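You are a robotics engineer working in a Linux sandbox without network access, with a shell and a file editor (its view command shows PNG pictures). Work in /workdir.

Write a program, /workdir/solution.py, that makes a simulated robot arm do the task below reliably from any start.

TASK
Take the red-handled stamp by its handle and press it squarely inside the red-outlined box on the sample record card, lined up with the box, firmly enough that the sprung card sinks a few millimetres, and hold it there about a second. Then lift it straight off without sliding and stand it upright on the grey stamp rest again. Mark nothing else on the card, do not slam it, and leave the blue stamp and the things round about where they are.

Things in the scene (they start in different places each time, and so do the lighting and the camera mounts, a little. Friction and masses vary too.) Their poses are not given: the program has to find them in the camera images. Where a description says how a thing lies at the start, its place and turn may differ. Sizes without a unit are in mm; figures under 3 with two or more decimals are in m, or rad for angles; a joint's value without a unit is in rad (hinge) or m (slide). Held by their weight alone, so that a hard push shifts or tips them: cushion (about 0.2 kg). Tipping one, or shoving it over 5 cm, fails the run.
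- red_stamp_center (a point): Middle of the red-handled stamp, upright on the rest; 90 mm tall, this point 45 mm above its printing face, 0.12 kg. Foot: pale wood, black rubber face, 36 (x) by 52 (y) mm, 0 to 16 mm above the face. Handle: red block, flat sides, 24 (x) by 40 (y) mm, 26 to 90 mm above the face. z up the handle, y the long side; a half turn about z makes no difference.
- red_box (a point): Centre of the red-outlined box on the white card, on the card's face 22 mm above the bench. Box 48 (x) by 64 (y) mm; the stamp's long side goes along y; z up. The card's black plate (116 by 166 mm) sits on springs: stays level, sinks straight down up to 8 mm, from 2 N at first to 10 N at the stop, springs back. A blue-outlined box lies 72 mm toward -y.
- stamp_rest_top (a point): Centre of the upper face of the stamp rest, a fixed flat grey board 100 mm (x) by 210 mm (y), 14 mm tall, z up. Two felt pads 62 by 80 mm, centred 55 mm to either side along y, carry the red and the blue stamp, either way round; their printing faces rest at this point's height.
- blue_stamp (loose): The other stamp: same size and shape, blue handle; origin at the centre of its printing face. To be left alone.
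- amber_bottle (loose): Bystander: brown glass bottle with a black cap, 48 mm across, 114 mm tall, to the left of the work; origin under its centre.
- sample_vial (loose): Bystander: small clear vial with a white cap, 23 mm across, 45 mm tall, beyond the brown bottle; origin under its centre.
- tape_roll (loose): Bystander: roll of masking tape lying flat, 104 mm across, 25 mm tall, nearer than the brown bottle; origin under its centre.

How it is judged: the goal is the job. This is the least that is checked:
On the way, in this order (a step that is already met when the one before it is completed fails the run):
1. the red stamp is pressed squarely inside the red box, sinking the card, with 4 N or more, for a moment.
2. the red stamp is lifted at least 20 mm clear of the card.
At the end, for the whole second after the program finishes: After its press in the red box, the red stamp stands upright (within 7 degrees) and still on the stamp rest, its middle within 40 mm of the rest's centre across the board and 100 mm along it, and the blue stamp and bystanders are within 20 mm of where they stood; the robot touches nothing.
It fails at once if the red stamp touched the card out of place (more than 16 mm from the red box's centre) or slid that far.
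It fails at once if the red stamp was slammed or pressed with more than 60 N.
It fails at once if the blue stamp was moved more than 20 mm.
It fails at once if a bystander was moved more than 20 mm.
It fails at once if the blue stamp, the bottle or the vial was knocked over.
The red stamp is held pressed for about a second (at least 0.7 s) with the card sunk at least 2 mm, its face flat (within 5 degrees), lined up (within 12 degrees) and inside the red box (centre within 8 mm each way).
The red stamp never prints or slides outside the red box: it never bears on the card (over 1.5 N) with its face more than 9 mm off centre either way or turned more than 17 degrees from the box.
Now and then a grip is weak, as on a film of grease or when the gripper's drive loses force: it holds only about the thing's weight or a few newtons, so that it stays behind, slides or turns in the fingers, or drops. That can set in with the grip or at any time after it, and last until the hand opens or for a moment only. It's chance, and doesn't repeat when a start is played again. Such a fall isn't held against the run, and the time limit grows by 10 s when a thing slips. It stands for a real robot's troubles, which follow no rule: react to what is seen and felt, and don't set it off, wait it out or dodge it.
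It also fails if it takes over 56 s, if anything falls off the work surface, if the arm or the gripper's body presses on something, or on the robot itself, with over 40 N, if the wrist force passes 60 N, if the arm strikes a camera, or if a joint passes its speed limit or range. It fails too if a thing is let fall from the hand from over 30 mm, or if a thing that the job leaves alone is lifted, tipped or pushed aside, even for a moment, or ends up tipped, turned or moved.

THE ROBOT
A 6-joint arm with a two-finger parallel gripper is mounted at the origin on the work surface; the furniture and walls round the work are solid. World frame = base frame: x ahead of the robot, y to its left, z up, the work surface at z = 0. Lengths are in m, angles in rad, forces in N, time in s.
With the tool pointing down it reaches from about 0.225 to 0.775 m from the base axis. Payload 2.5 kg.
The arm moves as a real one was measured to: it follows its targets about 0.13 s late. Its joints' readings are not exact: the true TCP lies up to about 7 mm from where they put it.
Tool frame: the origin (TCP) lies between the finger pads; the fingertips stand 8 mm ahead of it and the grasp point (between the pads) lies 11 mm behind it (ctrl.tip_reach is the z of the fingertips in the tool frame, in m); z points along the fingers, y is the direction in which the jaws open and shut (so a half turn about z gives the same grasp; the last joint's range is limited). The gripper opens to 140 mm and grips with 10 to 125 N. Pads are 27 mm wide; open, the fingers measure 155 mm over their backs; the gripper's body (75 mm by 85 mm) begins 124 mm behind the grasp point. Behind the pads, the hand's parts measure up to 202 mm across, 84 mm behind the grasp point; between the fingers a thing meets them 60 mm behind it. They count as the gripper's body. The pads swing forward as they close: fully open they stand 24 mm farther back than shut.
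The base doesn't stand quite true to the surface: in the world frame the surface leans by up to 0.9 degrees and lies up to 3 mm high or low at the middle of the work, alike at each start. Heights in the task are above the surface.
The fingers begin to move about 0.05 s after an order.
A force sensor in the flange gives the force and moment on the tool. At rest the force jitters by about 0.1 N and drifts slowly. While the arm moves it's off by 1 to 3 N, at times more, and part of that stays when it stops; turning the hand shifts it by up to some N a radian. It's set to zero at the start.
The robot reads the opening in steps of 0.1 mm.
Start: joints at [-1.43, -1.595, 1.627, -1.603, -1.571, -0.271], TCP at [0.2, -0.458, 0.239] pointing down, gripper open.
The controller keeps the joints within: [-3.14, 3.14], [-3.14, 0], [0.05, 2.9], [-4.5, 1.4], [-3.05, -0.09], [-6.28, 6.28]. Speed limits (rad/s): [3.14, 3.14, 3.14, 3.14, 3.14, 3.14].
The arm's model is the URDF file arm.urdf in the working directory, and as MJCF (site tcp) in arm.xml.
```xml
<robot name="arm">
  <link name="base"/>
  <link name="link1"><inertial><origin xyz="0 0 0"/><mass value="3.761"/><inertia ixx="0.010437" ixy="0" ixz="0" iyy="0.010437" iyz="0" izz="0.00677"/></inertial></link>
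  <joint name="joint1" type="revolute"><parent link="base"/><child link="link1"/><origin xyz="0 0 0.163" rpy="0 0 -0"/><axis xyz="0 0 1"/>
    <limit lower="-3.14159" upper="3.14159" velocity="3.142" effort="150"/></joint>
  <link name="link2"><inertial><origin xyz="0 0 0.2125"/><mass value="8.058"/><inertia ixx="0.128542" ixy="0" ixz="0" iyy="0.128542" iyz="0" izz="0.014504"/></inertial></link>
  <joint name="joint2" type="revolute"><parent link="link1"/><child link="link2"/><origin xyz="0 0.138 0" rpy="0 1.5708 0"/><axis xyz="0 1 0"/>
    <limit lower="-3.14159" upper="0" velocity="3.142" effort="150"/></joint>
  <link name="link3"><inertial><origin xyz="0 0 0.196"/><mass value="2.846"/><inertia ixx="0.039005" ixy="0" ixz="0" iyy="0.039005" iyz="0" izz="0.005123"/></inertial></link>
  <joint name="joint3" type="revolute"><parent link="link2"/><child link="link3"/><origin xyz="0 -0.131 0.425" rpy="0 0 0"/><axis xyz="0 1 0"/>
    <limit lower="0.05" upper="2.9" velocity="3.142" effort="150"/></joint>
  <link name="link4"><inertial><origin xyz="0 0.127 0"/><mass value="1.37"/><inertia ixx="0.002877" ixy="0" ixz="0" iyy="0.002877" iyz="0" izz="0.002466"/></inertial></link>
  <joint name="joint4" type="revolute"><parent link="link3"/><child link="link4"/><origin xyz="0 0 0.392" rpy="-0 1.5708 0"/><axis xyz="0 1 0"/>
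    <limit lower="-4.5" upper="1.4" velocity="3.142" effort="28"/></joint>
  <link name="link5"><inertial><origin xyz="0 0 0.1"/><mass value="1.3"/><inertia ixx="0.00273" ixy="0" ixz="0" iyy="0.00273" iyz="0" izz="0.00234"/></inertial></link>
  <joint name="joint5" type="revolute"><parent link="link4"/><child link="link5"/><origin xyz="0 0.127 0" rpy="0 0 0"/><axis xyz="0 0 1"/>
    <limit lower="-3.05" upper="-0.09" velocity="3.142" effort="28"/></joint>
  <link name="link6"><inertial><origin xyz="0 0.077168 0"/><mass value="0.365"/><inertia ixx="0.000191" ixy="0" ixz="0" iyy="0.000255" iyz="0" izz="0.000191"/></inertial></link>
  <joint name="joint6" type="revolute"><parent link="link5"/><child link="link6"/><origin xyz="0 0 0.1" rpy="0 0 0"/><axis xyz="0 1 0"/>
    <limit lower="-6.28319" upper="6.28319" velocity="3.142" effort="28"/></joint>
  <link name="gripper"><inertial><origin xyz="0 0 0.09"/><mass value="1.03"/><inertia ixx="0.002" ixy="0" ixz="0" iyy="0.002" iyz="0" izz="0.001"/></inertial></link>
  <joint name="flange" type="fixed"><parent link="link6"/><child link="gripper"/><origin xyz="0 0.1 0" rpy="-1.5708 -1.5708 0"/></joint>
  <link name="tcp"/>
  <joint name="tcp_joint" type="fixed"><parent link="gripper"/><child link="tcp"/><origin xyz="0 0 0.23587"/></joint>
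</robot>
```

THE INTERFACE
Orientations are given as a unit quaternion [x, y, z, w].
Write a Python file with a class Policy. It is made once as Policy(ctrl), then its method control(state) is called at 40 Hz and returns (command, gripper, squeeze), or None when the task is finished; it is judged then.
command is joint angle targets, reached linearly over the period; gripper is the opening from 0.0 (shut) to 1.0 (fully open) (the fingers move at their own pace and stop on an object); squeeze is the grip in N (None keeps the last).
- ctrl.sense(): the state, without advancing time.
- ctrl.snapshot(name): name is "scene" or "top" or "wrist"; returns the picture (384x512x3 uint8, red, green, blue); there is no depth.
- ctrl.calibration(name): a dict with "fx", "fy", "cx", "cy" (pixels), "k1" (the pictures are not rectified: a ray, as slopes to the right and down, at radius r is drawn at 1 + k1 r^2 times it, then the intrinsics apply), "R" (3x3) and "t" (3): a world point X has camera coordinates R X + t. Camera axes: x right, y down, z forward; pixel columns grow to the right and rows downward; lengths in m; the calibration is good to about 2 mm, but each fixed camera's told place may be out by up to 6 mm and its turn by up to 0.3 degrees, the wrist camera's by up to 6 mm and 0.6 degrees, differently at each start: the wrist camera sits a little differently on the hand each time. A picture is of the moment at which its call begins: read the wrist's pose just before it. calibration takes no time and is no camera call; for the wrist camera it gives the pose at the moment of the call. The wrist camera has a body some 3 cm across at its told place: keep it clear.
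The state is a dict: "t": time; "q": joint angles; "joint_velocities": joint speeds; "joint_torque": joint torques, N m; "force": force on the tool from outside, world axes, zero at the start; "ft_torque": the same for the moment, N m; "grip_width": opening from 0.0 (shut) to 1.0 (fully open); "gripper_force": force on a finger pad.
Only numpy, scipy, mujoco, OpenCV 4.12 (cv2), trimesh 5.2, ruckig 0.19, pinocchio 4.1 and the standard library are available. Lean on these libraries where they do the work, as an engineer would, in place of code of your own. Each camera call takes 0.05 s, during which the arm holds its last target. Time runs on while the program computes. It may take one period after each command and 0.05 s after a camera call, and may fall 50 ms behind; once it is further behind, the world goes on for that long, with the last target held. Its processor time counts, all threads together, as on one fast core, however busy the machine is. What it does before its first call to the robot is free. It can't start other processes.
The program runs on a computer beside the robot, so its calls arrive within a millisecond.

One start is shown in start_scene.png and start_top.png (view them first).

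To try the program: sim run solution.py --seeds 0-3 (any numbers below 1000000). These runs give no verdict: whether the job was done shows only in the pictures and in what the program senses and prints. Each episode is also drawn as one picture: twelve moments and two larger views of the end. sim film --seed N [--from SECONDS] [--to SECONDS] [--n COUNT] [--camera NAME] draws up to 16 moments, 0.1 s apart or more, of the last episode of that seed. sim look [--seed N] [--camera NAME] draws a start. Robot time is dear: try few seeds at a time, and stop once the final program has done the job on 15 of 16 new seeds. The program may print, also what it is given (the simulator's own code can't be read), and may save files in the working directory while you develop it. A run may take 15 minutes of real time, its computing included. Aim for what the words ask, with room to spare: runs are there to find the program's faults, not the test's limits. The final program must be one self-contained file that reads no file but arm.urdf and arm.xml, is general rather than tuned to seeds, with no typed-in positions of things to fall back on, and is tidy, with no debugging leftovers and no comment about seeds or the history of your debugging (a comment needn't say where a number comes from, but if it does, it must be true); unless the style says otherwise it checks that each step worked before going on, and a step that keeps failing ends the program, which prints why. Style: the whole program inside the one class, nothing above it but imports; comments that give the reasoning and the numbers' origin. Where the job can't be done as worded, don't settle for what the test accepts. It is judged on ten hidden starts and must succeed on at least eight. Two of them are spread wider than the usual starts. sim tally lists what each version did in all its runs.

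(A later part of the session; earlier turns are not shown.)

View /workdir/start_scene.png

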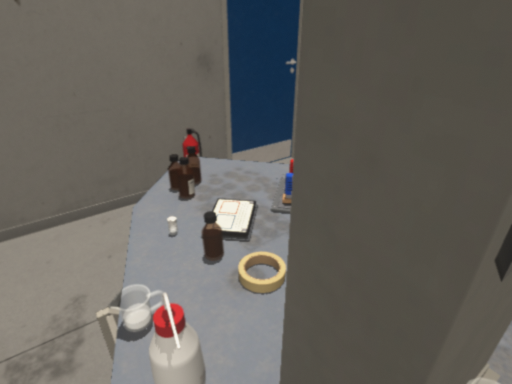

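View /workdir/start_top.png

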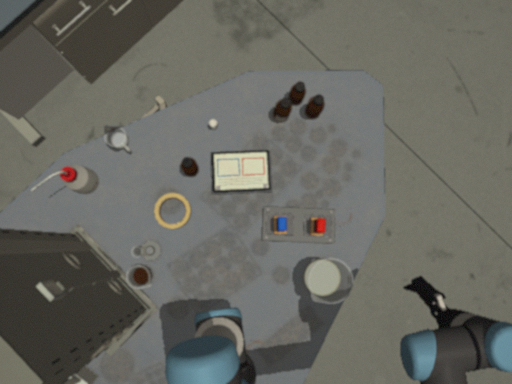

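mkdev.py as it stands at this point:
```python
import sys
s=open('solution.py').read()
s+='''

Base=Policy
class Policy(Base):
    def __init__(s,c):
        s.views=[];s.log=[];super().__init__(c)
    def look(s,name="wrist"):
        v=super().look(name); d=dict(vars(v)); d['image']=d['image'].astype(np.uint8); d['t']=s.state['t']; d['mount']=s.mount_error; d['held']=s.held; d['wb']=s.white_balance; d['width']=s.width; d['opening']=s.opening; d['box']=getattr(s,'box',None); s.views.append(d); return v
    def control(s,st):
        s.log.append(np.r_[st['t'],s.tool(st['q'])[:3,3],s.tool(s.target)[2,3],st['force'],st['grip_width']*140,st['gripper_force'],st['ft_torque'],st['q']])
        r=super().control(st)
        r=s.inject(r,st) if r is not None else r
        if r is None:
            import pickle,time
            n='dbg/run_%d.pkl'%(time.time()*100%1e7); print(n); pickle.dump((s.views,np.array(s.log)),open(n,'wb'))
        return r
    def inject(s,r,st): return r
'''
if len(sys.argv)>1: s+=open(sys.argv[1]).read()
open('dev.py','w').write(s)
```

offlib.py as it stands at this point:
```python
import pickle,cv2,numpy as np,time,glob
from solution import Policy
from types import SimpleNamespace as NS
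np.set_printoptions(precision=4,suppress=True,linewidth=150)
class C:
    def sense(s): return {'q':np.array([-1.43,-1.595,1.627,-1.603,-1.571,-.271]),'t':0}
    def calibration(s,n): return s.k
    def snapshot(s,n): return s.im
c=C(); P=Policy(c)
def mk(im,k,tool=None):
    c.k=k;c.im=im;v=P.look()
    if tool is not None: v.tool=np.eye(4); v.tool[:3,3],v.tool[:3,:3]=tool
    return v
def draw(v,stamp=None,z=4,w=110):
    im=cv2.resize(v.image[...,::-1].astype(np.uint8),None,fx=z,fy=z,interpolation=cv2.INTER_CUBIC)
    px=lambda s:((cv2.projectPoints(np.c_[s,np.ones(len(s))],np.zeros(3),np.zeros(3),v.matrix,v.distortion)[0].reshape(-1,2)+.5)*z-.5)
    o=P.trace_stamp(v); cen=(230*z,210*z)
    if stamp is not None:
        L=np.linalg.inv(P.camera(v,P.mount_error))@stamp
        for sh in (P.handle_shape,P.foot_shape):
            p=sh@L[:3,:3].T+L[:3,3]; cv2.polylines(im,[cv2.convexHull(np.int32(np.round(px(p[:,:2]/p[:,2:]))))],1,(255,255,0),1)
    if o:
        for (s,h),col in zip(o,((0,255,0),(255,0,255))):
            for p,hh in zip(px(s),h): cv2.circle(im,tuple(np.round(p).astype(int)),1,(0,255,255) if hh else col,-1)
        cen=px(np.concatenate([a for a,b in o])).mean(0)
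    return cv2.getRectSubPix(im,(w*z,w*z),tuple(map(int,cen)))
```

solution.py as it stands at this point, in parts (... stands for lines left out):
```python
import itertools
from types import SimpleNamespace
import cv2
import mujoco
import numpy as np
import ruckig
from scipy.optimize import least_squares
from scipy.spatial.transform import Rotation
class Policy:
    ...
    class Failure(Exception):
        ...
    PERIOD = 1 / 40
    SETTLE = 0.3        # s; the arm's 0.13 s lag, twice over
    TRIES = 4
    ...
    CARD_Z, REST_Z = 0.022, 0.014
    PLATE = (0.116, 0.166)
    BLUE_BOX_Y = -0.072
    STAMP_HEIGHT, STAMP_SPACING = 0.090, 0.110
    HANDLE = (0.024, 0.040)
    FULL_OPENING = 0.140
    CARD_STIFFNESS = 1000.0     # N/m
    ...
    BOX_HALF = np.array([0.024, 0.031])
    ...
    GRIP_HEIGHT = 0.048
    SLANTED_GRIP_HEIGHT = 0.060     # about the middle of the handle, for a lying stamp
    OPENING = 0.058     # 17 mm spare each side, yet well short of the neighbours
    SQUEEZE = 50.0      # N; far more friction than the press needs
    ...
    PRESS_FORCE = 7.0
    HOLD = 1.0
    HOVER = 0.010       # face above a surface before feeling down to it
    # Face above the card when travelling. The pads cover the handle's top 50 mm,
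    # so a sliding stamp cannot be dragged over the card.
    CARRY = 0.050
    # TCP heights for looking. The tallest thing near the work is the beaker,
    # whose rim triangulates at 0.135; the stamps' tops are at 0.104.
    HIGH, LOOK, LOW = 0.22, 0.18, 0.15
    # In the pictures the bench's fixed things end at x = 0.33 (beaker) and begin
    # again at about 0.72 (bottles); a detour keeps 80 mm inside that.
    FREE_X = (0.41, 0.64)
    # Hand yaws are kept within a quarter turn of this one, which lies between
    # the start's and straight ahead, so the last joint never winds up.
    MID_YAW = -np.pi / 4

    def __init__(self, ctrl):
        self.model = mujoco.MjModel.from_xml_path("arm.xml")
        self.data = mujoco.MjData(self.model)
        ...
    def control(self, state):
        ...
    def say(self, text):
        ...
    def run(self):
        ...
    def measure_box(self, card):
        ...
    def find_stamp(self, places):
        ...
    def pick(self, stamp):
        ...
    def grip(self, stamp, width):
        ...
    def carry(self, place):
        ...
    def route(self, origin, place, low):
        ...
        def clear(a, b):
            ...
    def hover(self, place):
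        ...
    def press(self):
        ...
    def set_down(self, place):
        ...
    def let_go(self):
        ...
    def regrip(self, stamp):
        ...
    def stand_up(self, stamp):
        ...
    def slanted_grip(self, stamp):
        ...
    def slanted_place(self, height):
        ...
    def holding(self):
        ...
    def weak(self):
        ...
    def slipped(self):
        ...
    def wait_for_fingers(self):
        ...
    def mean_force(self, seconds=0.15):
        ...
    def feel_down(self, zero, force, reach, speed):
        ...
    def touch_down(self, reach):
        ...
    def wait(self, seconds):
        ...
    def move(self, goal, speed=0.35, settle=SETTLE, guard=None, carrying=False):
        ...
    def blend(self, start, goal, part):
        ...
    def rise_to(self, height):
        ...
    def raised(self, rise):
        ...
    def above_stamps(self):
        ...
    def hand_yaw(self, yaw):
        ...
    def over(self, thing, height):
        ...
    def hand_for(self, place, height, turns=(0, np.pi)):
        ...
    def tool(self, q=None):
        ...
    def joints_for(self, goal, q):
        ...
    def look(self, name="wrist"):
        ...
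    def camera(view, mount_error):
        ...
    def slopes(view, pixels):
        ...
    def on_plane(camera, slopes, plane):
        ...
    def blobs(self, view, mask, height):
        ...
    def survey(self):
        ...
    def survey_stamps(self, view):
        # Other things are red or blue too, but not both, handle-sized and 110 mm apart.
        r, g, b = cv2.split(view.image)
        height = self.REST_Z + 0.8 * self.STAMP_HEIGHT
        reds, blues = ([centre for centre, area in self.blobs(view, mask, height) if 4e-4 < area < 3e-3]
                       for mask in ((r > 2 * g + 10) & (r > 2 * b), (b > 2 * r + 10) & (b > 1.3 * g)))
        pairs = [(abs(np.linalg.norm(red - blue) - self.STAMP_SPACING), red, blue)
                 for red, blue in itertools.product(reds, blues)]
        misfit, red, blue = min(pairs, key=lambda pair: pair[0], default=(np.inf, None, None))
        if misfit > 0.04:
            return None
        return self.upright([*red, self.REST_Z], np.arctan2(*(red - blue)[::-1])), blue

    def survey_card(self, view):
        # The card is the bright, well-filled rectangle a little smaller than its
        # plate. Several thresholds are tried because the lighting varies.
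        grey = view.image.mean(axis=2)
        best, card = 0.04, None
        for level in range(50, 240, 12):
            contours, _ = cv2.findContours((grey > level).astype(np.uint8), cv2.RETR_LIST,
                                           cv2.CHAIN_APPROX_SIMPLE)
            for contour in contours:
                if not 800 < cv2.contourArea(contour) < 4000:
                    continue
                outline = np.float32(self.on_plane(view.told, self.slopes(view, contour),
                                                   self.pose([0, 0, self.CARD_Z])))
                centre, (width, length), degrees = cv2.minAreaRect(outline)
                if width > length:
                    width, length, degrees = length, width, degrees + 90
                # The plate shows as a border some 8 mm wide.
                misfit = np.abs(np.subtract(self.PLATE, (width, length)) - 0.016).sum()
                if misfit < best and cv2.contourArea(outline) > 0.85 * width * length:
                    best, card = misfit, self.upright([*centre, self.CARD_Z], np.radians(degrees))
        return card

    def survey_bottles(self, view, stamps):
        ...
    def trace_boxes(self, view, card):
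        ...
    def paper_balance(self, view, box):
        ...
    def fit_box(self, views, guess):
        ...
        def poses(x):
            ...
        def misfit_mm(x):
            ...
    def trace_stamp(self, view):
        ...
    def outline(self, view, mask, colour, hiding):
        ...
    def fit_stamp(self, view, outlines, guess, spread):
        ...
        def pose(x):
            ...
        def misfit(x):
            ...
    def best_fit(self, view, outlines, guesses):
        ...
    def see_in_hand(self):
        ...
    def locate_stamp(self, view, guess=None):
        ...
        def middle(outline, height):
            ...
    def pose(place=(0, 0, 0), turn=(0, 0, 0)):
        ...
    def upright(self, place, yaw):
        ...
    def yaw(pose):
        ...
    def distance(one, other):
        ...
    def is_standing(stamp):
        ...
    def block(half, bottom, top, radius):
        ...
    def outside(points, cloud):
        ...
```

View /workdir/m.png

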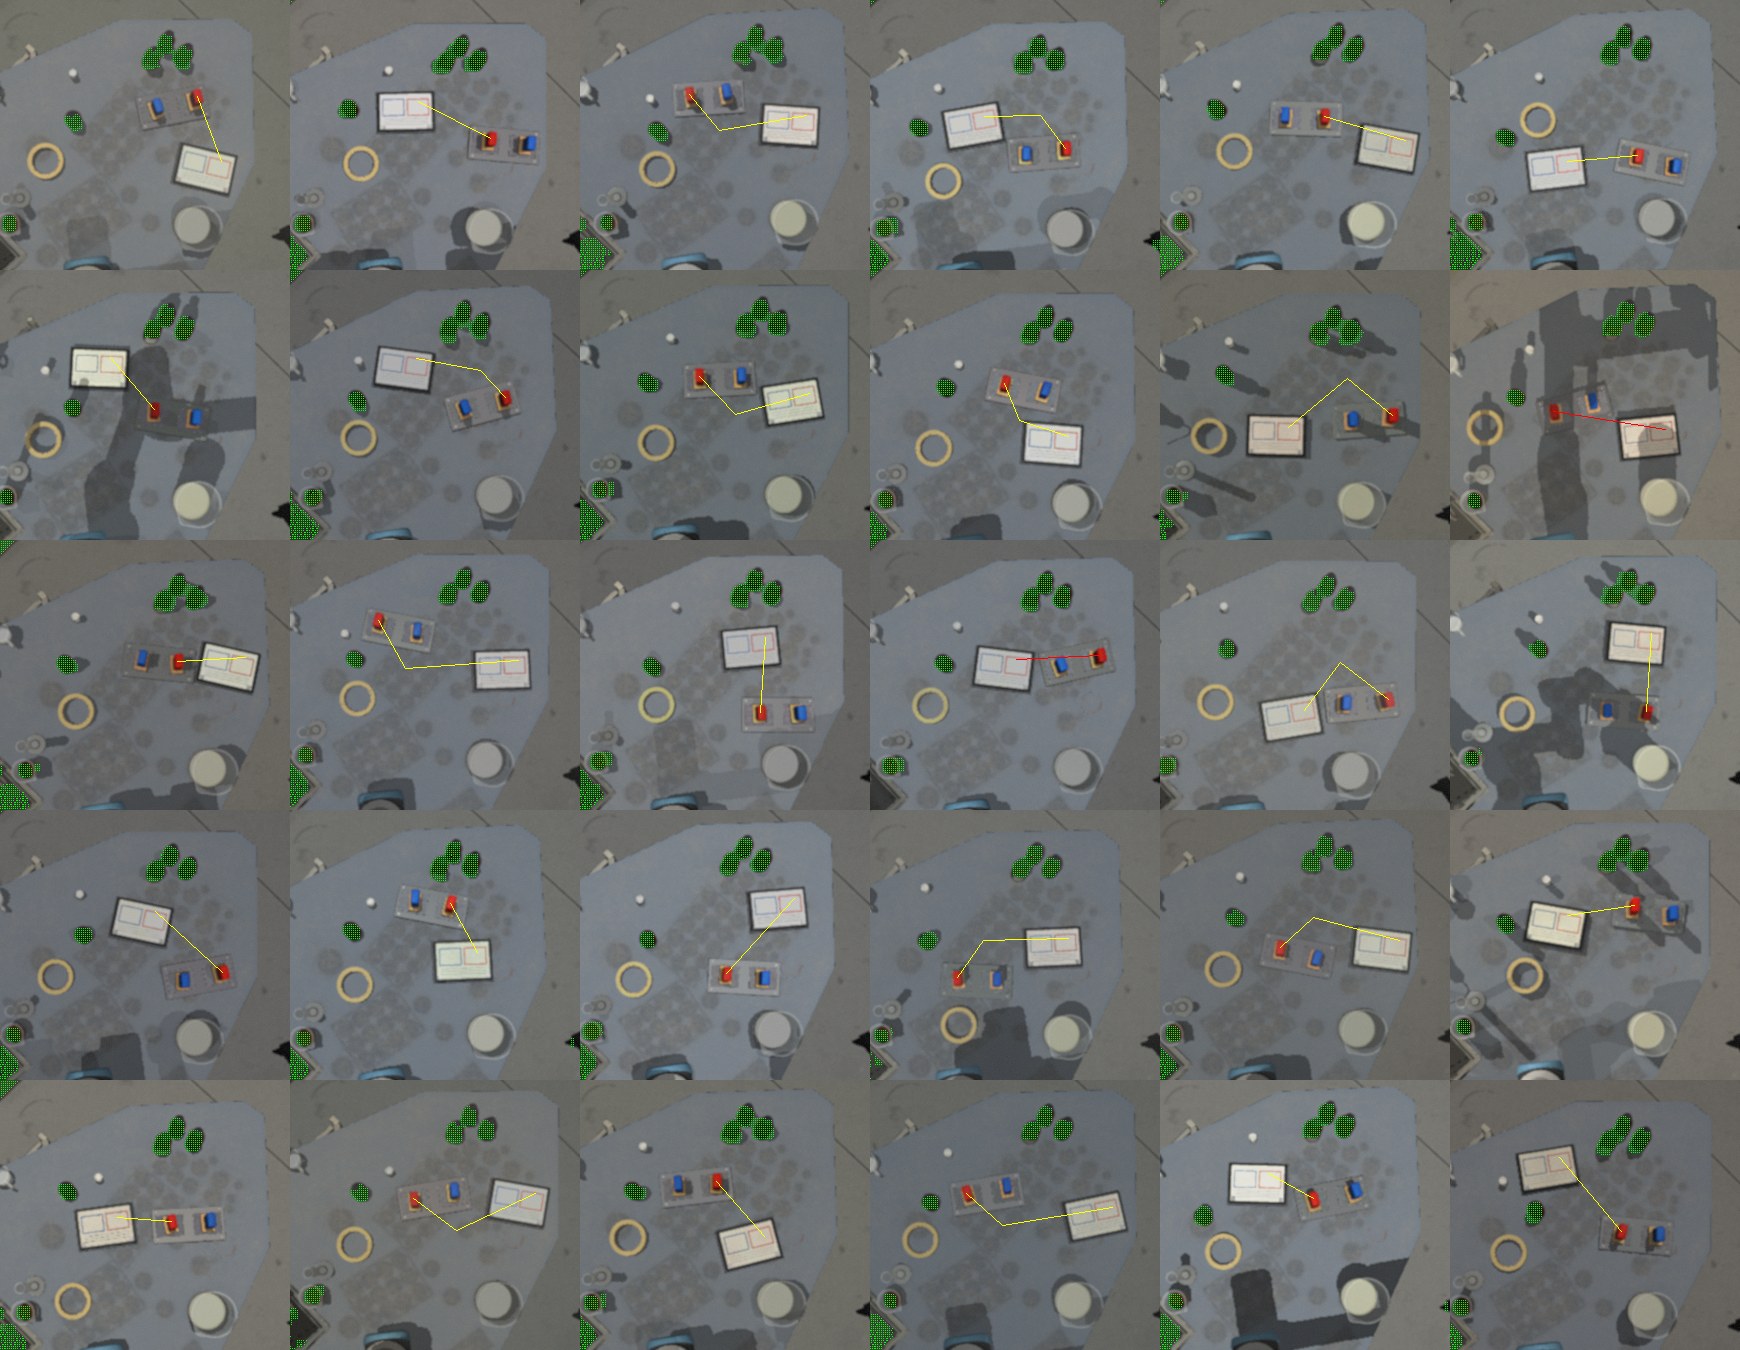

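```bash
cd /workdir; python3 - <<'E'
s=open('solution.py').read()
def between(a,b,new):
    global s
    i=s.index(a); j=s.index(b,i); s=s[:i]+new+s[j:]
between("    # In the pictures the bench's fixed","    # Hand yaws",'''    # Limits on x for a detour: 80 mm beyond the beaker, which is too clear to
    # detect (its rim triangulates at x < 0.33), and well inside the arm's reach.
    DETOUR_X = (0.41, 0.66)
''')
s=s.replace("FREE_X","DETOUR_X")
between("        reds, blues = (","    def survey_card",'''        for ratio in (2.0, 1.5):    # glare washes the colours out
            masks = (r > ratio * g + 10) & (r > ratio * b), (b > ratio * r + 10) & (b > 1.2 * g)
            reds, blues = ([centre for centre, area in self.blobs(view, mask, height) if 4e-4 < area < 3e-3]
                           for mask in masks)
            pairs = [(abs(np.linalg.norm(red - blue) - self.STAMP_SPACING), red, blue)
                     for red, blue in itertools.product(reds, blues)]
            misfit, red, blue = min(pairs, key=lambda pair: pair[0], default=(np.inf, None, None))
            if misfit < 0.04:
                return self.upright([*red, self.REST_Z], np.arctan2(*(red - blue)[::-1])), blue
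        return None

''')
open('solution.py','w').write(s)
E
python3 mkdev.py; for s in 100 111 116-117; do sim run dev.py --seeds $s | grep -v "DBG fit [3-9]"; done
```

```text
seed 100: ran (40.34 s, 0.24 s of it while the program computed)
  peaks (forces smoothed over 0.04 s; joint_speed as a share of its limit): {'wrist_N': 6.26, 'joint_speed': 0.54}
  printed:
      3.4 s  red box at [ 0.4376 -0.3457  0.0256], camera off by [ 4.2 -0.7  0. ] mm
      5.9 s  DBG fit 0.34 [ 632.2 -274.2   13.5] -76.8 1.00
      6.8 s  DBG fit 0.37 [ 632.1 -274.    13.6] -76.8 1.00
      8.5 s  DBG fit 0.25 [ 632.2 -273.7   15.4] -77.0 1.00
      8.6 s  DBG fit 0.26 [ 632.2 -273.7   15.2] -77.1 1.00
      8.6 s  DBG [-0.1  0.  -0.2] [ 0.1 -0.  -0.2]
      9.7 s  the stamp has left the hand
     11.2 s  DBG fit 0.34 [ 632.2 -273.6   13.4] 102.5 1.00
     12.2 s  DBG fit 0.36 [ 632.  -273.4   13.6] 102.5 1.00
     13.8 s  DBG fit 0.27 [ 632.1 -273.1   15.3] 102.3 1.00
     13.9 s  DBG fit 0.27 [ 632.1 -273.1   15.1] 102.2 1.00
     13.9 s  DBG [ 0.1 -0.  -0.3] [-0.1  0.  -0.1]
     15.0 s  DBG fit 0.27 [ 631.9 -272.7   74.8] 102.1 1.00
     15.0 s  DBG [ 0.3 -0.  -0.6] [-0.2  0.  -0.3]
     15.0 s  the grip has only 12 N
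     16.2 s  DBG fit 0.26 [ 632.  -272.8   24.8] 102.1 1.00
     16.2 s  DBG [ 0.2 -0.  -0.4] [-0.2  0.  -0.2]
     19.5 s  DBG fit 0.30 [ 631.9 -272.9   13.5] -78.0 1.00
     20.1 s  DBG fit 0.40 [ 632.  -272.8   13.8] -78.2 1.00
     21.8 s  DBG fit 0.26 [ 632.  -272.6   15.5] -78.3 1.00
     21.9 s  DBG fit 0.25 [ 632.  -272.6   15.3] -78.3 1.00
     21.9 s  DBG [ 0.  -0.  -0.2] [ 0.1 -0.   0. ]
     23.0 s  DBG fit 0.27 [ 631.8 -272.4   74.9] -78.3 1.00
     23.0 s  DBG [-0.  -0.1 -0.4] [ 0.1 -0.   0. ]
     25.5 s  DBG fit 1.29 [ 438.  -345.1   71.1] 166.6 1.00
     25.5 s  DBG fit 1.29 [ 438.  -345.1   71. ] 166.6 1.00
     25.5 s  DBG fit 1.29 [ 438.  -345.1   71. ] 166.6 1.00
     25.5 s  DBG fit 1.29 [ 438.  -345.1   71. ] 166.7 1.00
     25.5 s  DBG fit 1.30 [ 438.1 -345.1   71.1] 166.5 1.00
     25.6 s  DBG fit 1.16 [ 438.  -345.2   71.2] 166.6 1.00
     25.6 s  DBG fit 1.16 [ 438.  -345.2   71.1] 166.6 1.00
     25.6 s  DBG fit 1.16 [ 438.  -345.2   71.2] 166.6 1.00
     25.6 s  DBG fit 1.15 [ 438.  -345.2   71.1] 166.7 1.00
     25.6 s  DBG fit 1.16 [ 438.1 -345.2   71.2] 166.5 1.00
     25.6 s  DBG [-0.4 -0.6 -4.4] [ 1.2 -0.4  0. ]
     25.6 s  the stamp slipped 4 mm and 1 degrees
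     26.7 s  DBG fit 0.91 [ 437.5 -345.6   35.2] 166.8 1.00
     26.7 s  DBG fit 0.91 [ 437.5 -345.6   35.2] 166.8 1.00
     26.7 s  DBG fit 0.91 [ 437.5 -345.6   35.2] 166.8 1.00
     26.7 s  DBG fit 0.91 [ 437.5 -345.6   35.1] 166.8 1.00
     26.7 s  DBG fit 0.91 [ 437.5 -345.6   35.2] 166.7 1.00
     26.7 s  DBG [ 0.  -0.1 -0.3] [ 0.1 -0.1  0.1]
     29.9 s  DBG fit 0.36 [ 437.1 -346.    17.9] 166.7 1.00
     29.9 s  held 6.9 N or more, off centre by 0.4 and 0.4 mm, tilted 0.8 degrees
     29.9 s  DBG fit 0.29 [ 437.  -346.1   18.2] 166.7 1.00
     29.9 s  DBG [0.5 0.5 2.3] [-0.6 -0.   0.1]
     31.0 s  DBG fit 1.41 [ 437.8 -345.4   73.3] 166.5 1.00
     31.0 s  DBG fit 1.41 [ 437.8 -345.4   73.2] 166.5 1.00
     31.0 s  DBG fit 1.41 [ 437.8 -345.4   73.2] 166.5 1.00
     31.0 s  DBG fit 1.41 [ 437.8 -345.4   73.2] 166.6 1.00
     31.0 s  DBG fit 1.41 [ 437.9 -345.4   73.2] 166.5 1.00
     31.1 s  DBG fit 1.32 [ 437.6 -345.6   74.6] 166.6 1.00
     31.1 s  DBG fit 1.32 [ 437.6 -345.5   74.6] 166.6 1.00
     31.1 s  DBG fit 1.32 [ 437.6 -345.5   74.6] 166.6 1.00
     31.1 s  DBG fit 1.32 [ 437.6 -345.5   74.6] 166.6 1.00
     31.1 s  DBG fit 1.32 [ 437.6 -345.5   74.5] 166.6 1.00
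     31.2 s  DBG fit 1.41 [ 437.7 -345.5   74. ] 166.6 1.00
     31.2 s  DBG fit 1.41 [ 437.7 -345.4   73.9] 166.6 1.00
     31.2 s  DBG fit 1.41 [ 437.7 -345.4   73.8] 166.6 1.00
     31.2 s  DBG fit 1.41 [ 437.7 -345.4   73.9] 166.6 1.00
     31.2 s  DBG fit 1.41 [ 437.7 -345.4   73.8] 166.5 1.00
     31.2 s  DBG fit 1.05 [ 437.6 -345.6   74.7] 166.6 1.00
     31.2 s  DBG fit 1.05 [ 437.6 -345.6   74.7] 166.6 1.00
     31.2 s  DBG fit 1.05 [ 437.6 -345.6   74.6] 166.6 1.00
     31.2 s  DBG fit 1.05 [ 437.6 -345.6   74.8] 166.6 1.00
     31.2 s  DBG fit 1.05 [ 437.6 -345.6   74.6] 166.6 1.00
     31.2 s  DBG [-0.1 -0.  -0.5] [ 0.1 -0.  -0.1]
     33.9 s  DBG fit 0.26 [ 632.7 -274.    78.4] -76.8 1.00
     33.9 s  DBG [0.5 0.5 2.9] [-0.8  0.1  0.2]
     35.1 s  DBG fit 0.26 [ 632.7 -274.    28.4] -76.8 1.00
     35.1 s  DBG [0.5 0.5 3.1] [-0.8  0.1  0.2]
     35.1 s  the stamp slipped 3 mm and 1 degrees
     35.7 s  DBG fit 0.25 [ 632.2 -273.7   25.7] -77.0 1.00
     35.7 s  DBG [0.  0.  0.4] [-0.1  0.1 -0.1]
     39.0 s  DBG fit 0.35 [ 632.2 -273.4   13.6] -77.5 1.00
     39.0 s  done: pressed, and the stamp stands on its rest
    dbg/run_2040154.pkl
seed 100 drawn, picture: /workdir/pics/film_12_100.png
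1 run
seed 111: ran (44.36 s, 0.36 s of it while the program computed)
  peaks (forces smoothed over 0.04 s; joint_speed as a share of its limit): {'wrist_N': 6.85, 'joint_speed': 0.55}
  printed:
      3.5 s  red box at [ 0.46   -0.2813  0.0259], camera off by [ 1.6 -1.1  0. ] mm
      5.8 s  DBG fit 0.22 [517.8  17.8  17.1] 96.6 1.00
      6.8 s  DBG fit 0.28 [517.4  17.7  16.8] 96.6 1.00
      8.4 s  DBG fit 0.62 [516.9  17.9  13.2] 96.4 1.00
      8.4 s  DBG fit 0.62 [516.9  17.9  13.1] 96.4 1.00
      8.4 s  DBG fit 0.62 [516.9  17.9  13.1] 96.4 1.00
      8.4 s  DBG fit 0.61 [516.9  17.9  13.3] 96.3 1.00
      8.4 s  DBG fit 0.62 [516.9  17.9  13.1] 96.4 1.00
      8.5 s  DBG fit 0.57 [516.9  17.8  13.8] 96.4 1.00
      8.5 s  DBG fit 0.57 [516.9  17.8  13.8] 96.4 1.00
      8.5 s  DBG fit 0.57 [516.9  17.8  13.8] 96.4 1.00
      8.5 s  DBG fit 0.56 [517.   17.9  14.1] 96.4 1.00
      8.5 s  DBG fit 0.57 [516.9  17.8  13.5] 96.4 1.00
      8.5 s  DBG [-0.1 -0.1  0.8] [ 0.2 -0.1  0. ]
      9.7 s  DBG fit 0.89 [516.5  19.6  74.3] 90.0 1.00
      9.7 s  DBG fit 0.89 [516.5  19.6  74.2] 90.1 1.00
      9.7 s  DBG fit 0.89 [516.5  19.6  74.2] 90.1 1.00
      9.7 s  DBG fit 0.90 [516.5  19.6  74. ] 90.4 1.00
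      9.7 s  DBG fit 0.90 [516.3  19.1  71.6] 91.2 1.00
      9.7 s  DBG [ 1.7 -0.  -1.4] [-0.4  0.1 -6.2]
      9.7 s  the stamp slipped 2 mm and 6 degrees
     11.0 s  DBG fit 0.49 [517.3  16.2  25.5] 102.8 1.00
     11.0 s  DBG [-1.9 -0.3  2.3] [ 0.6 -0.1  6.5]
     11.0 s  the stamp slipped 3 mm and 7 degrees
     11.8 s  DBG fit 0.51 [516.7  18.   23.1] 96.3 1.00
     11.8 s  DBG fit 0.51 [516.7  18.   23.1] 96.3 1.00
     11.8 s  DBG fit 0.51 [516.7  18.   23.1] 96.3 1.00
     11.8 s  DBG fit 0.51 [516.7  18.   23.1] 96.3 1.00
     11.8 s  DBG fit 0.51 [516.7  18.   23.1] 96.4 1.00
     11.8 s  DBG [ 0.1  0.  -0.1] [-0. -0.  0.]
     14.8 s  DBG fit 0.33 [517.5  17.5  16.6] 96.4 1.00
     15.5 s  DBG fit 0.30 [517.5  17.4  16.5] 96.5 1.00
     17.1 s  DBG fit 0.50 [516.9  17.5  13.6] 96.4 1.00
     17.1 s  DBG fit 0.50 [516.9  17.5  13.5] 96.4 1.00
     17.1 s  DBG fit 0.50 [516.9  17.5  13.5] 96.4 1.00
     17.1 s  DBG fit 0.51 [516.9  17.5  13.5] 96.4 1.00
     17.1 s  DBG fit 0.50 [516.9  17.5  13.5] 96.5 1.00
     17.1 s  DBG fit 0.64 [516.8  17.7  12.6] 96.1 1.00
     17.1 s  DBG fit 0.64 [516.8  17.7  12.6] 96.1 1.00
     17.1 s  DBG fit 0.64 [516.8  17.7  12.6] 96.1 1.00
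     17.1 s  DBG fit 0.64 [516.8  17.7  12.7] 96.2 1.00
     17.1 s  DBG fit 0.65 [516.8  17.6  12.4] 96.2 1.00
     17.1 s  DBG [ 0.2  0.1 -0.8] [-0.2 -0.  -0.3]
     18.3 s  DBG fit 0.84 [516.4  19.1  74. ] 90.7 1.00
     18.3 s  DBG fit 0.84 [516.4  19.2  74. ] 90.7 1.00
     18.3 s  DBG fit 0.84 [516.4  19.2  74. ] 90.7 1.00
     18.3 s  DBG fit 0.85 [516.4  19.1  74.5] 91.2 1.00
     18.3 s  DBG fit 0.86 [516.2  18.7  71.4] 91.8 1.00
     18.3 s  DBG [ 1.7  0.1 -1.7] [-0.5  0.  -5.7]
     18.3 s  the stamp slipped 2 mm and 6 degrees
     19.6 s  DBG fit 0.45 [517.3  15.9  25.4] 102.2 1.00
     19.6 s  DBG [-1.7 -0.3  1.9] [ 0.5 -0.1  5.7]
     19.6 s  the stamp slipped 3 mm and 6 degrees
     20.4 s  DBG fit 0.48 [516.8  17.5  23.4] 96.4 1.00
     20.4 s  DBG [ 0.   0.  -0.1] [-0. -0. -0.]
     23.5 s  DBG fit 0.32 [517.6  16.9  16.3] 96.8 1.00
     24.1 s  DBG fit 0.29 [517.6  16.8  16.5] 96.8 1.00
     25.8 s  DBG fit 0.50 [517.   16.9  13.3] 96.7 1.00
     25.8 s  DBG fit 0.50 [517.   16.9  13.3] 96.7 1.00
     25.8 s  DBG fit 0.50 [517.   16.9  13.3] 96.7 1.00
     25.8 s  DBG fit 0.50 [517.   16.9  13.3] 96.7 1.00
     25.8 s  DBG fit 0.50 [517.   16.9  13.2] 96.8 1.00
     25.9 s  DBG fit 0.45 [517.   16.9  13.5] 96.8 1.00
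     25.9 s  DBG [ 0.  -0.   0.2] [ 0.1 -0.   0.1]
     27.0 s  DBG fit 0.86 [516.6  18.6  74.3] 91.0 1.00
     27.0 s  DBG fit 0.86 [516.6  18.6  74.2] 91.0 1.00
     27.0 s  DBG fit 0.86 [516.6  18.6  74.2] 91.0 1.00
     27.0 s  DBG fit 0.86 [516.6  18.4  73.9] 91.7 1.00
     27.0 s  DBG fit 0.87 [516.4  18.1  71.6] 92.1 1.00
     27.0 s  DBG [ 1.7  0.  -1.4] [-0.4  0.1 -5.7]
     27.0 s  the stamp slipped 2 mm and 6 degrees
     28.2 s  DBG fit 0.42 [517.5  15.2  25.6] 102.7 1.00
     28.2 s  DBG [-1.8 -0.3  2.4] [ 0.7 -0.1  6. ]
     28.2 s  the stamp slipped 3 mm and 6 degrees
     29.1 s  DBG fit 0.67 [516.8  17.2  21.7] 96.4 1.00
     29.1 s  DBG fit 0.67 [516.8  17.2  21.7] 96.4 1.00
     29.1 s  DBG fit 0.67 [516.8  17.2  21.7] 96.4 1.00
     29.1 s  DBG fit 0.67 [516.8  17.2  21.7] 96.5 1.00
     29.1 s  DBG fit 0.67 [516.8  17.2  21.7] 96.4 1.00
     29.1 s  DBG [ 0.3  0.1 -1.5] [-0.4  0.  -0.3]
     32.0 s  DBG fit 0.30 [517.8  16.3  16.8] 96.9 1.00
     32.7 s  DBG fit 0.30 [517.7  16.3  16.5] 97.0 1.00
     34.4 s  DBG fit 0.39 [517.2  16.2  14.3] 97.2 1.00
     34.4 s  DBG fit 0.38 [517.3  16.2  14.7] 97.2 1.00
     34.4 s  DBG [-0.1 -0.   0.4] [ 0.1 -0.   0.1]
     35.5 s  DBG fit 0.87 [516.7  18.1  73.2] 90.9 1.00
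     35.5 s  DBG fit 0.87 [516.7  18.1  73.1] 90.9 1.00
     35.5 s  DBG fit 0.87 [516.7  18.1  73.1] 90.9 1.00
     35.5 s  DBG fit 0.88 [516.7  18.   73. ] 91.4 1.00
     35.5 s  DBG fit 0.88 [516.5  17.7  70.5] 91.9 1.00
     35.5 s  DBG [ 1.9  0.1 -2.5] [-0.7  0.1 -6.3]
     35.5 s  the stamp slipped 3 mm and 6 degrees
     36.8 s  DBG fit 0.55 [517.5  14.6  25.8] 103.1 1.00
     36.8 s  DBG fit 0.55 [517.5  14.6  25.7] 103.1 1.00
     36.8 s  DBG fit 0.55 [517.5  14.6  25.7] 103.1 1.00
     36.8 s  DBG fit 0.53 [517.6  14.7  26.8] 103.0 1.00
     36.8 s  DBG fit 0.55 [517.5  14.5  25.4] 103.4 1.00
     36.8 s  DBG [-1.5 -0.3  2.7] [ 0.8 -0.3  5.8]
     36.8 s  the stamp slipped 3 mm and 6 degrees
     37.6 s  DBG fit 0.30 [517.4  15.9  25.7] 97.6 1.00
     37.6 s  DBG [-0.4 -0.2  1.5] [0.4 0.  0.4]
     40.7 s  DBG fit 0.31 [518.   15.4  16.5] 97.8 1.00
     41.4 s  DBG fit 0.29 [518.   15.3  16.5] 97.9 1.00
     43.0 s  DBG fit 0.43 [517.5  15.4  13.8] 98.0 1.00
     43.0 s  giving up: the stamp could not be pressed in the box
    dbg/run_2048601.pkl
seed 111 drawn, picture: /workdir/pics/film_13_111.png
1 run
seed 116: ran (25.77 s)
  peaks (forces smoothed over 0.04 s; joint_speed as a share of its limit): {'wrist_N': 6.02, 'joint_speed': 0.66}
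  printed:
      3.9 s  red box at [ 0.4393 -0.1302  0.0248], camera off by [-5.8  2.   0. ] mm
      6.0 s  DBG fit 0.30 [ 472.4 -357.9   14.1] -75.6 1.00
      7.0 s  DBG fit 0.37 [ 471.8 -357.6   13.5] -75.6 1.00
      8.7 s  DBG fit 0.27 [ 471.5 -357.5   15. ] -75.7 1.00
      8.7 s  DBG fit 0.27 [ 471.5 -357.5   14.6] -75.8 1.00
      8.7 s  DBG [-0.  -0.  -0.4] [ 0.1 -0.1 -0. ]
      9.8 s  DBG fit 0.26 [ 471.3 -357.3   74. ] -75.8 1.00
      9.8 s  DBG [-0.  -0.  -0.4] [ 0.1 -0.1 -0. ]
     12.4 s  DBG fit 0.27 [ 439.2 -130.    73.9] -169.4 1.00
     12.4 s  DBG [-0.  -0.1 -0.9] [ 0.1 -0.1 -0.1]
     13.4 s  DBG fit 0.29 [ 439.1 -130.    34.2] -169.3 1.00
     13.4 s  DBG [ 0.  -0.1 -0.5] [ 0.  -0.1  0. ]
     16.4 s  DBG fit 0.27 [ 439.2 -130.1   17.5] -169.3 1.00
     16.4 s  held 6.7 N or more, off centre by 0.0 and -0.1 mm, tilted 0.2 degrees
     16.5 s  DBG fit 0.28 [ 439.2 -130.1   17.5] -169.3 1.00
     16.5 s  DBG [ 0.1 -0.1 -0.4] [ 0.  -0.1 -0. ]
     17.6 s  DBG fit 0.27 [ 439.2 -130.    73.5] -169.5 1.00
     17.6 s  DBG [-0.1 -0.1 -1. ] [ 0.1 -0.1 -0.1]
     20.1 s  DBG fit 0.27 [ 471.4 -357.4   74.3] -75.8 1.00
     20.1 s  DBG [-0.  -0.  -0.4] [ 0.1 -0.1 -0. ]
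     21.3 s  DBG fit 0.27 [ 471.4 -357.4   24.6] -75.7 1.00
     21.3 s  DBG [-0.  -0.  -0.4] [ 0.1 -0.1  0. ]
     24.4 s  DBG fit 0.23 [ 472.  -357.1   14.2] -75.9 1.00
     24.4 s  done: pressed, and the stamp stands on its rest
    dbg/run_2052912.pkl
seed 117: ran (24.67 s)
  peaks (forces smoothed over 0.04 s; joint_speed as a share of its limit): {'wrist_N': 6.51, 'joint_speed': 0.62}
  printed:
      4.0 s  red box at [ 0.63   -0.2567  0.0178], camera off by [-2.1 -1.8 -0. ] mm
      6.2 s  DBG fit 0.34 [ 418.1 -245.6   11.1] 78.0 1.00
      7.2 s  DBG fit 0.46 [ 418.2 -245.3   10.9] 77.7 1.00
      8.9 s  DBG fit 0.29 [ 418.2 -245.2   11.6] 77.9 1.00
      8.9 s  DBG fit 0.29 [ 418.1 -245.2   11.5] 78.0 1.00
      8.9 s  DBG [-0.   0.  -0.2] [-0.   0.1  0.1]
     10.0 s  DBG fit 0.29 [ 418.  -244.9   67.1] 77.9 1.00
     10.0 s  DBG [ 0.  -0.  -0.4] [-0.1  0.1  0.1]
     12.0 s  DBG fit 0.27 [ 630.  -256.5   65.7] -3.9 1.00
     12.0 s  DBG [ 0.1  0.2 -1.9] [-0.3  0.2 -0. ]
     13.1 s  DBG fit 0.28 [ 630.  -256.5   25.8] -3.9 1.00
     13.1 s  DBG [ 0.1  0.2 -1.8] [-0.3  0.1 -0. ]
     15.9 s  DBG fit 0.28 [ 630.1 -256.6   10.2] -3.9 1.00
     15.9 s  held 6.9 N or more, off centre by -0.1 and -0.1 mm, tilted 0.4 degrees
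     16.0 s  DBG fit 0.27 [ 630.2 -256.6   10.2] -3.9 1.00
     16.0 s  DBG [ 0.   0.2 -1.9] [-0.4  0.2 -0. ]
     17.1 s  DBG fit 0.28 [ 630.  -256.5   65.3] -3.9 1.00
     17.1 s  DBG [ 0.1  0.2 -1.8] [-0.3  0.2 -0. ]
     19.1 s  DBG fit 0.27 [ 418.1 -245.1   67.2] 78.0 1.00
     19.1 s  DBG [ 0.  -0.  -0.5] [-0.1  0.1  0.1]
     20.2 s  DBG fit 0.29 [ 418.  -245.1   21.1] 78.0 1.00
     20.2 s  DBG [ 0.   0.  -0.4] [-0.1  0.1  0.1]
     23.3 s  DBG fit 0.46 [ 418.5 -244.6   10.8] 77.2 1.00
     23.3 s  done: pressed, and the stamp stands on its rest
    dbg/run_2052785.pkl
seed 116 drawn, picture: /workdir/pics/film_15_116.png
seed 117 drawn, picture: /workdir/pics/film_15_117.png
2 run
```

```bash
cd /workdir; cat > show2.py <<'E'
from offlib import *
import sys
ims=[]
for f,ts in (('dbg/run_2048601.pkl',(8.4,9.7,11.0,35.5)),('dbg/run_2040154.pkl',(25.5,26.7,31.0,29.9))):
    views,log=pickle.load(open(f,'rb'))
    for t in ts:
        d=min(views,key=lambda d:abs(d['t']-t)); v=NS(**d); v.image=v.image.astype(np.float32)
        P.mount_error=d['mount'];P.look=lambda:v;P.box=d['box'];P.white_balance=d['wb'];P.width=d['width'];P.say=lambda s:None
        P.held=d['held']; s=P.see_in_hand(); print(t,d['wb'])
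        ims.append(draw(v,None if s is None else v.tool@s,z=3,w=160))
cv2.imwrite('m.png',np.vstack([np.hstack(ims[:4]),np.hstack(ims[4:])]))
E
python3 show2.py
```

View /workdir/m.png

```text
8.4 [0.9523 0.9879 1.0665]
9.7 [0.9523 0.9879 1.0665]
11.0 [0.9523 0.9879 1.0665]
35.5 [0.9523 0.9879 1.0665]
25.5 [0.9967 0.9786 1.0258]
26.7 [0.9967 0.9786 1.0258]
31.0 [0.9967 0.9786 1.0258]
29.9 [0.9967 0.9786 1.0258]
```

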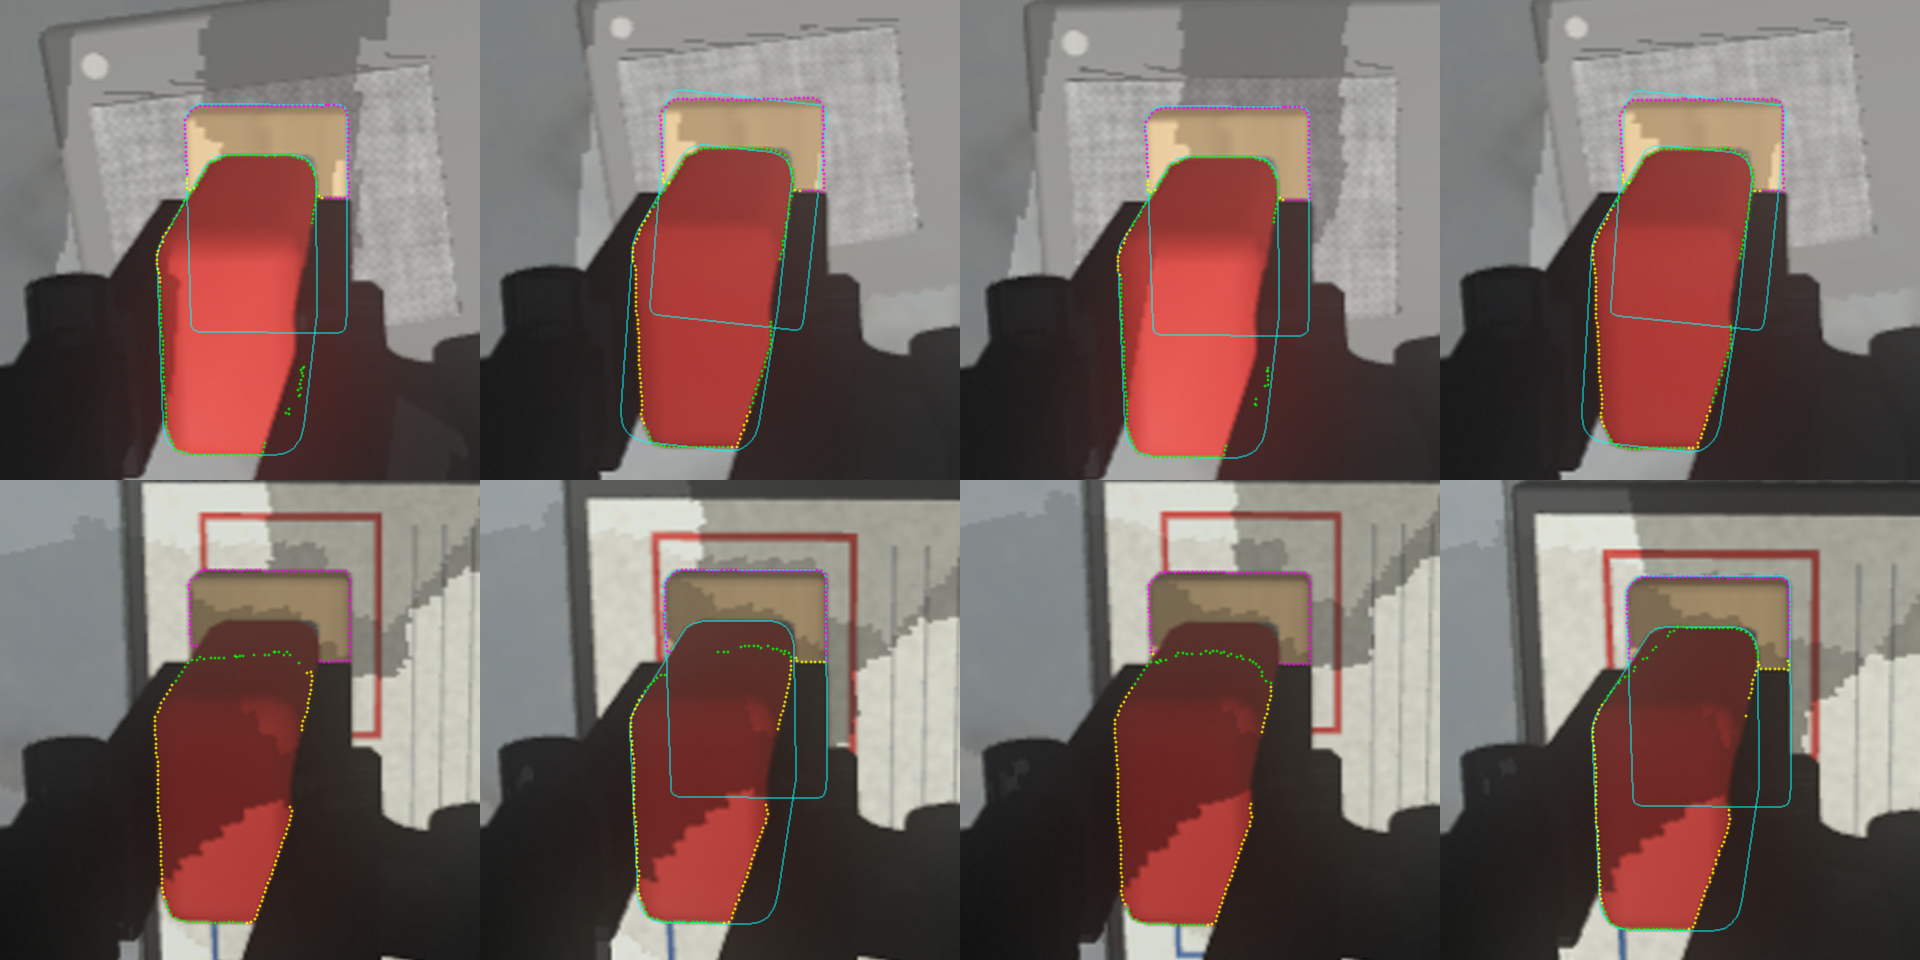

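```bash
cd /workdir; cat > off4.py <<'E'
from offlib import *
import os
for f in sorted(glob.glob('dbg/run_*'),key=os.path.getmtime):
    views,log=pickle.load(open(f,'rb')); out=[]
    hv=[d for d in views if d['held'] is not None and d.get('opening',0)==0]
    for d in (hv[1],hv[3]):
        I=d['image'].astype(np.float32); m=np.zeros((384,512),bool); m[260:380,90:170]=1; m[225:380,250:262]=1; m[270:380,262:330]=1
        m&=cv2.erode(np.uint8(I[...,1]<70),np.ones((7,7)))>0
        row=[]
        for sg in (10,20,30,45,70):
            B=cv2.resize(cv2.GaussianBlur(cv2.resize(I,(64,48),interpolation=cv2.INTER_AREA),(0,0),sg/8),(512,384))
            A=np.c_[B[m].ravel(),np.ones(m.sum()*3)]; x=np.linalg.lstsq(A,I[m].ravel())[0]; row.append('%d: %.2f %+.0f e%.1f'%(sg,*x,np.median(abs(A@x-I[m].ravel()))))
        print(f[-11:-4],' | '.join(row))
E
python3 off4.py
```

```text
1949645 10: 0.08 +14 e2.2 | 20: 0.07 +14 e2.2 | 30: 0.12 +11 e2.0 | 45: 0.15 +8 e1.5 | 70: 0.16 +6 e1.4
1949645 10: 0.11 +14 e2.3 | 20: 0.09 +13 e2.3 | 30: 0.14 +11 e2.1 | 45: 0.17 +8 e1.6 | 70: 0.18 +4 e1.4
1973348 10: 0.01 +15 e0.8 | 20: 0.00 +15 e0.8 | 30: 0.02 +14 e1.0 | 45: 0.03 +13 e1.0 | 70: 0.05 +11 e1.0
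1973348 10: 0.06 +12 e1.6 | 20: 0.02 +13 e1.7 | 30: 0.03 +12 e1.7 | 45: 0.05 +10 e1.7 | 70: 0.07 +9 e1.7
1973394 10: 0.01 +19 e0.9 | 20: 0.01 +19 e0.9 | 30: 0.02 +18 e0.9 | 45: 0.02 +18 e0.8 | 70: 0.02 +18 e0.7
1973394 10: 0.00 +23 e0.6 | 20: 0.01 +23 e0.6 | 30: 0.02 +23 e0.7 | 45: 0.03 +22 e0.7 | 70: 0.03 +21 e0.8
1973598 10: 0.25 +13 e2.0 | 20: 0.24 +11 e1.3 | 30: 0.25 +9 e1.0 | 45: 0.22 +8 e1.4 | 70: 0.21 +7 e1.7
1973598 10: 0.41 +11 e2.8 | 20: 0.38 +8 e1.7 | 30: 0.36 +6 e1.3 | 45: 0.33 +4 e2.2 | 70: 0.35 -1 e2.9
1973837 10: 0.06 +13 e1.1 | 20: 0.04 +13 e1.2 | 30: 0.05 +13 e1.3 | 45: 0.05 +12 e1.3 | 70: 0.05 +12 e1.3
1973837 10: 0.12 +12 e1.7 | 20: 0.10 +12 e1.4 | 30: 0.11 +11 e1.3 | 45: 0.12 +9 e1.4 | 70: 0.12 +7 e1.5
1985215 10: 0.01 +15 e0.8 | 20: 0.00 +15 e0.8 | 30: 0.02 +14 e1.0 | 45: 0.03 +13 e1.0 | 70: 0.05 +11 e1.0
1985215 10: 0.05 +11 e1.7 | 20: 0.02 +11 e1.8 | 30: 0.04 +10 e1.9 | 45: 0.07 +9 e1.8 | 70: 0.09 +6 e1.6
1986176 10: 0.01 +19 e0.9 | 20: 0.01 +19 e0.9 | 30: 0.02 +18 e0.9 | 45: 0.02 +18 e0.8 | 70: 0.02 +18 e0.7
1986176 10: 0.79 +2 e4.1 | 20: 0.46 +8 e5.3 | 30: 0.19 +15 e4.6 | 45: 0.07 +19 e4.4 | 70: 0.07 +19 e4.5
1992108 10: 0.25 +13 e2.0 | 20: 0.24 +11 e1.4 | 30: 0.25 +9 e1.0 | 45: 0.23 +8 e1.4 | 70: 0.21 +7 e1.7
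1992108 10: 0.41 +11 e2.8 | 20: 0.38 +8 e1.7 | 30: 0.36 +6 e1.3 | 45: 0.33 +5 e2.2 | 70: 0.35 -1 e2.9
2040154 10: 0.45 +9 e2.1 | 20: 0.38 +8 e1.6 | 30: 0.36 +6 e1.2 | 45: 0.31 +6 e1.6 | 70: 0.25 +6 e2.5
2040154 10: 0.46 +9 e2.1 | 20: 0.39 +8 e1.6 | 30: 0.36 +7 e1.2 | 45: 0.30 +6 e1.6 | 70: 0.24 +6 e2.5
2048601 10: 0.48 +14 e2.8 | 20: 0.42 +12 e2.5 | 30: 0.43 +8 e2.1 | 45: 0.42 +4 e2.2 | 70: 0.46 -3 e2.8
2048601 10: 0.47 +15 e2.9 | 20: 0.42 +13 e2.7 | 30: 0.42 +9 e2.3 | 45: 0.41 +5 e2.2 | 70: 0.45 -3 e2.6
2052785 10: 0.02 +19 e1.0 | 20: 0.01 +19 e1.0 | 30: 0.02 +18 e0.9 | 45: 0.02 +18 e0.9 | 70: 0.02 +18 e0.9
2052785 10: 0.01 +22 e2.1 | 20: -0.04 +23 e2.5 | 30: -0.03 +23 e2.5 | 45: -0.02 +23 e2.5 | 70: -0.02 +23 e2.5
2052912 10: 0.04 +13 e1.1 | 20: 0.04 +13 e1.2 | 30: 0.05 +12 e1.3 | 45: 0.05 +12 e1.2 | 70: 0.05 +11 e1.2
2052912 10: 0.06 +14 e1.5 | 20: 0.07 +13 e1.6 | 30: 0.10 +11 e1.5 | 45: 0.10 +10 e1.4 | 70: 0.10 +9 e1.4
```

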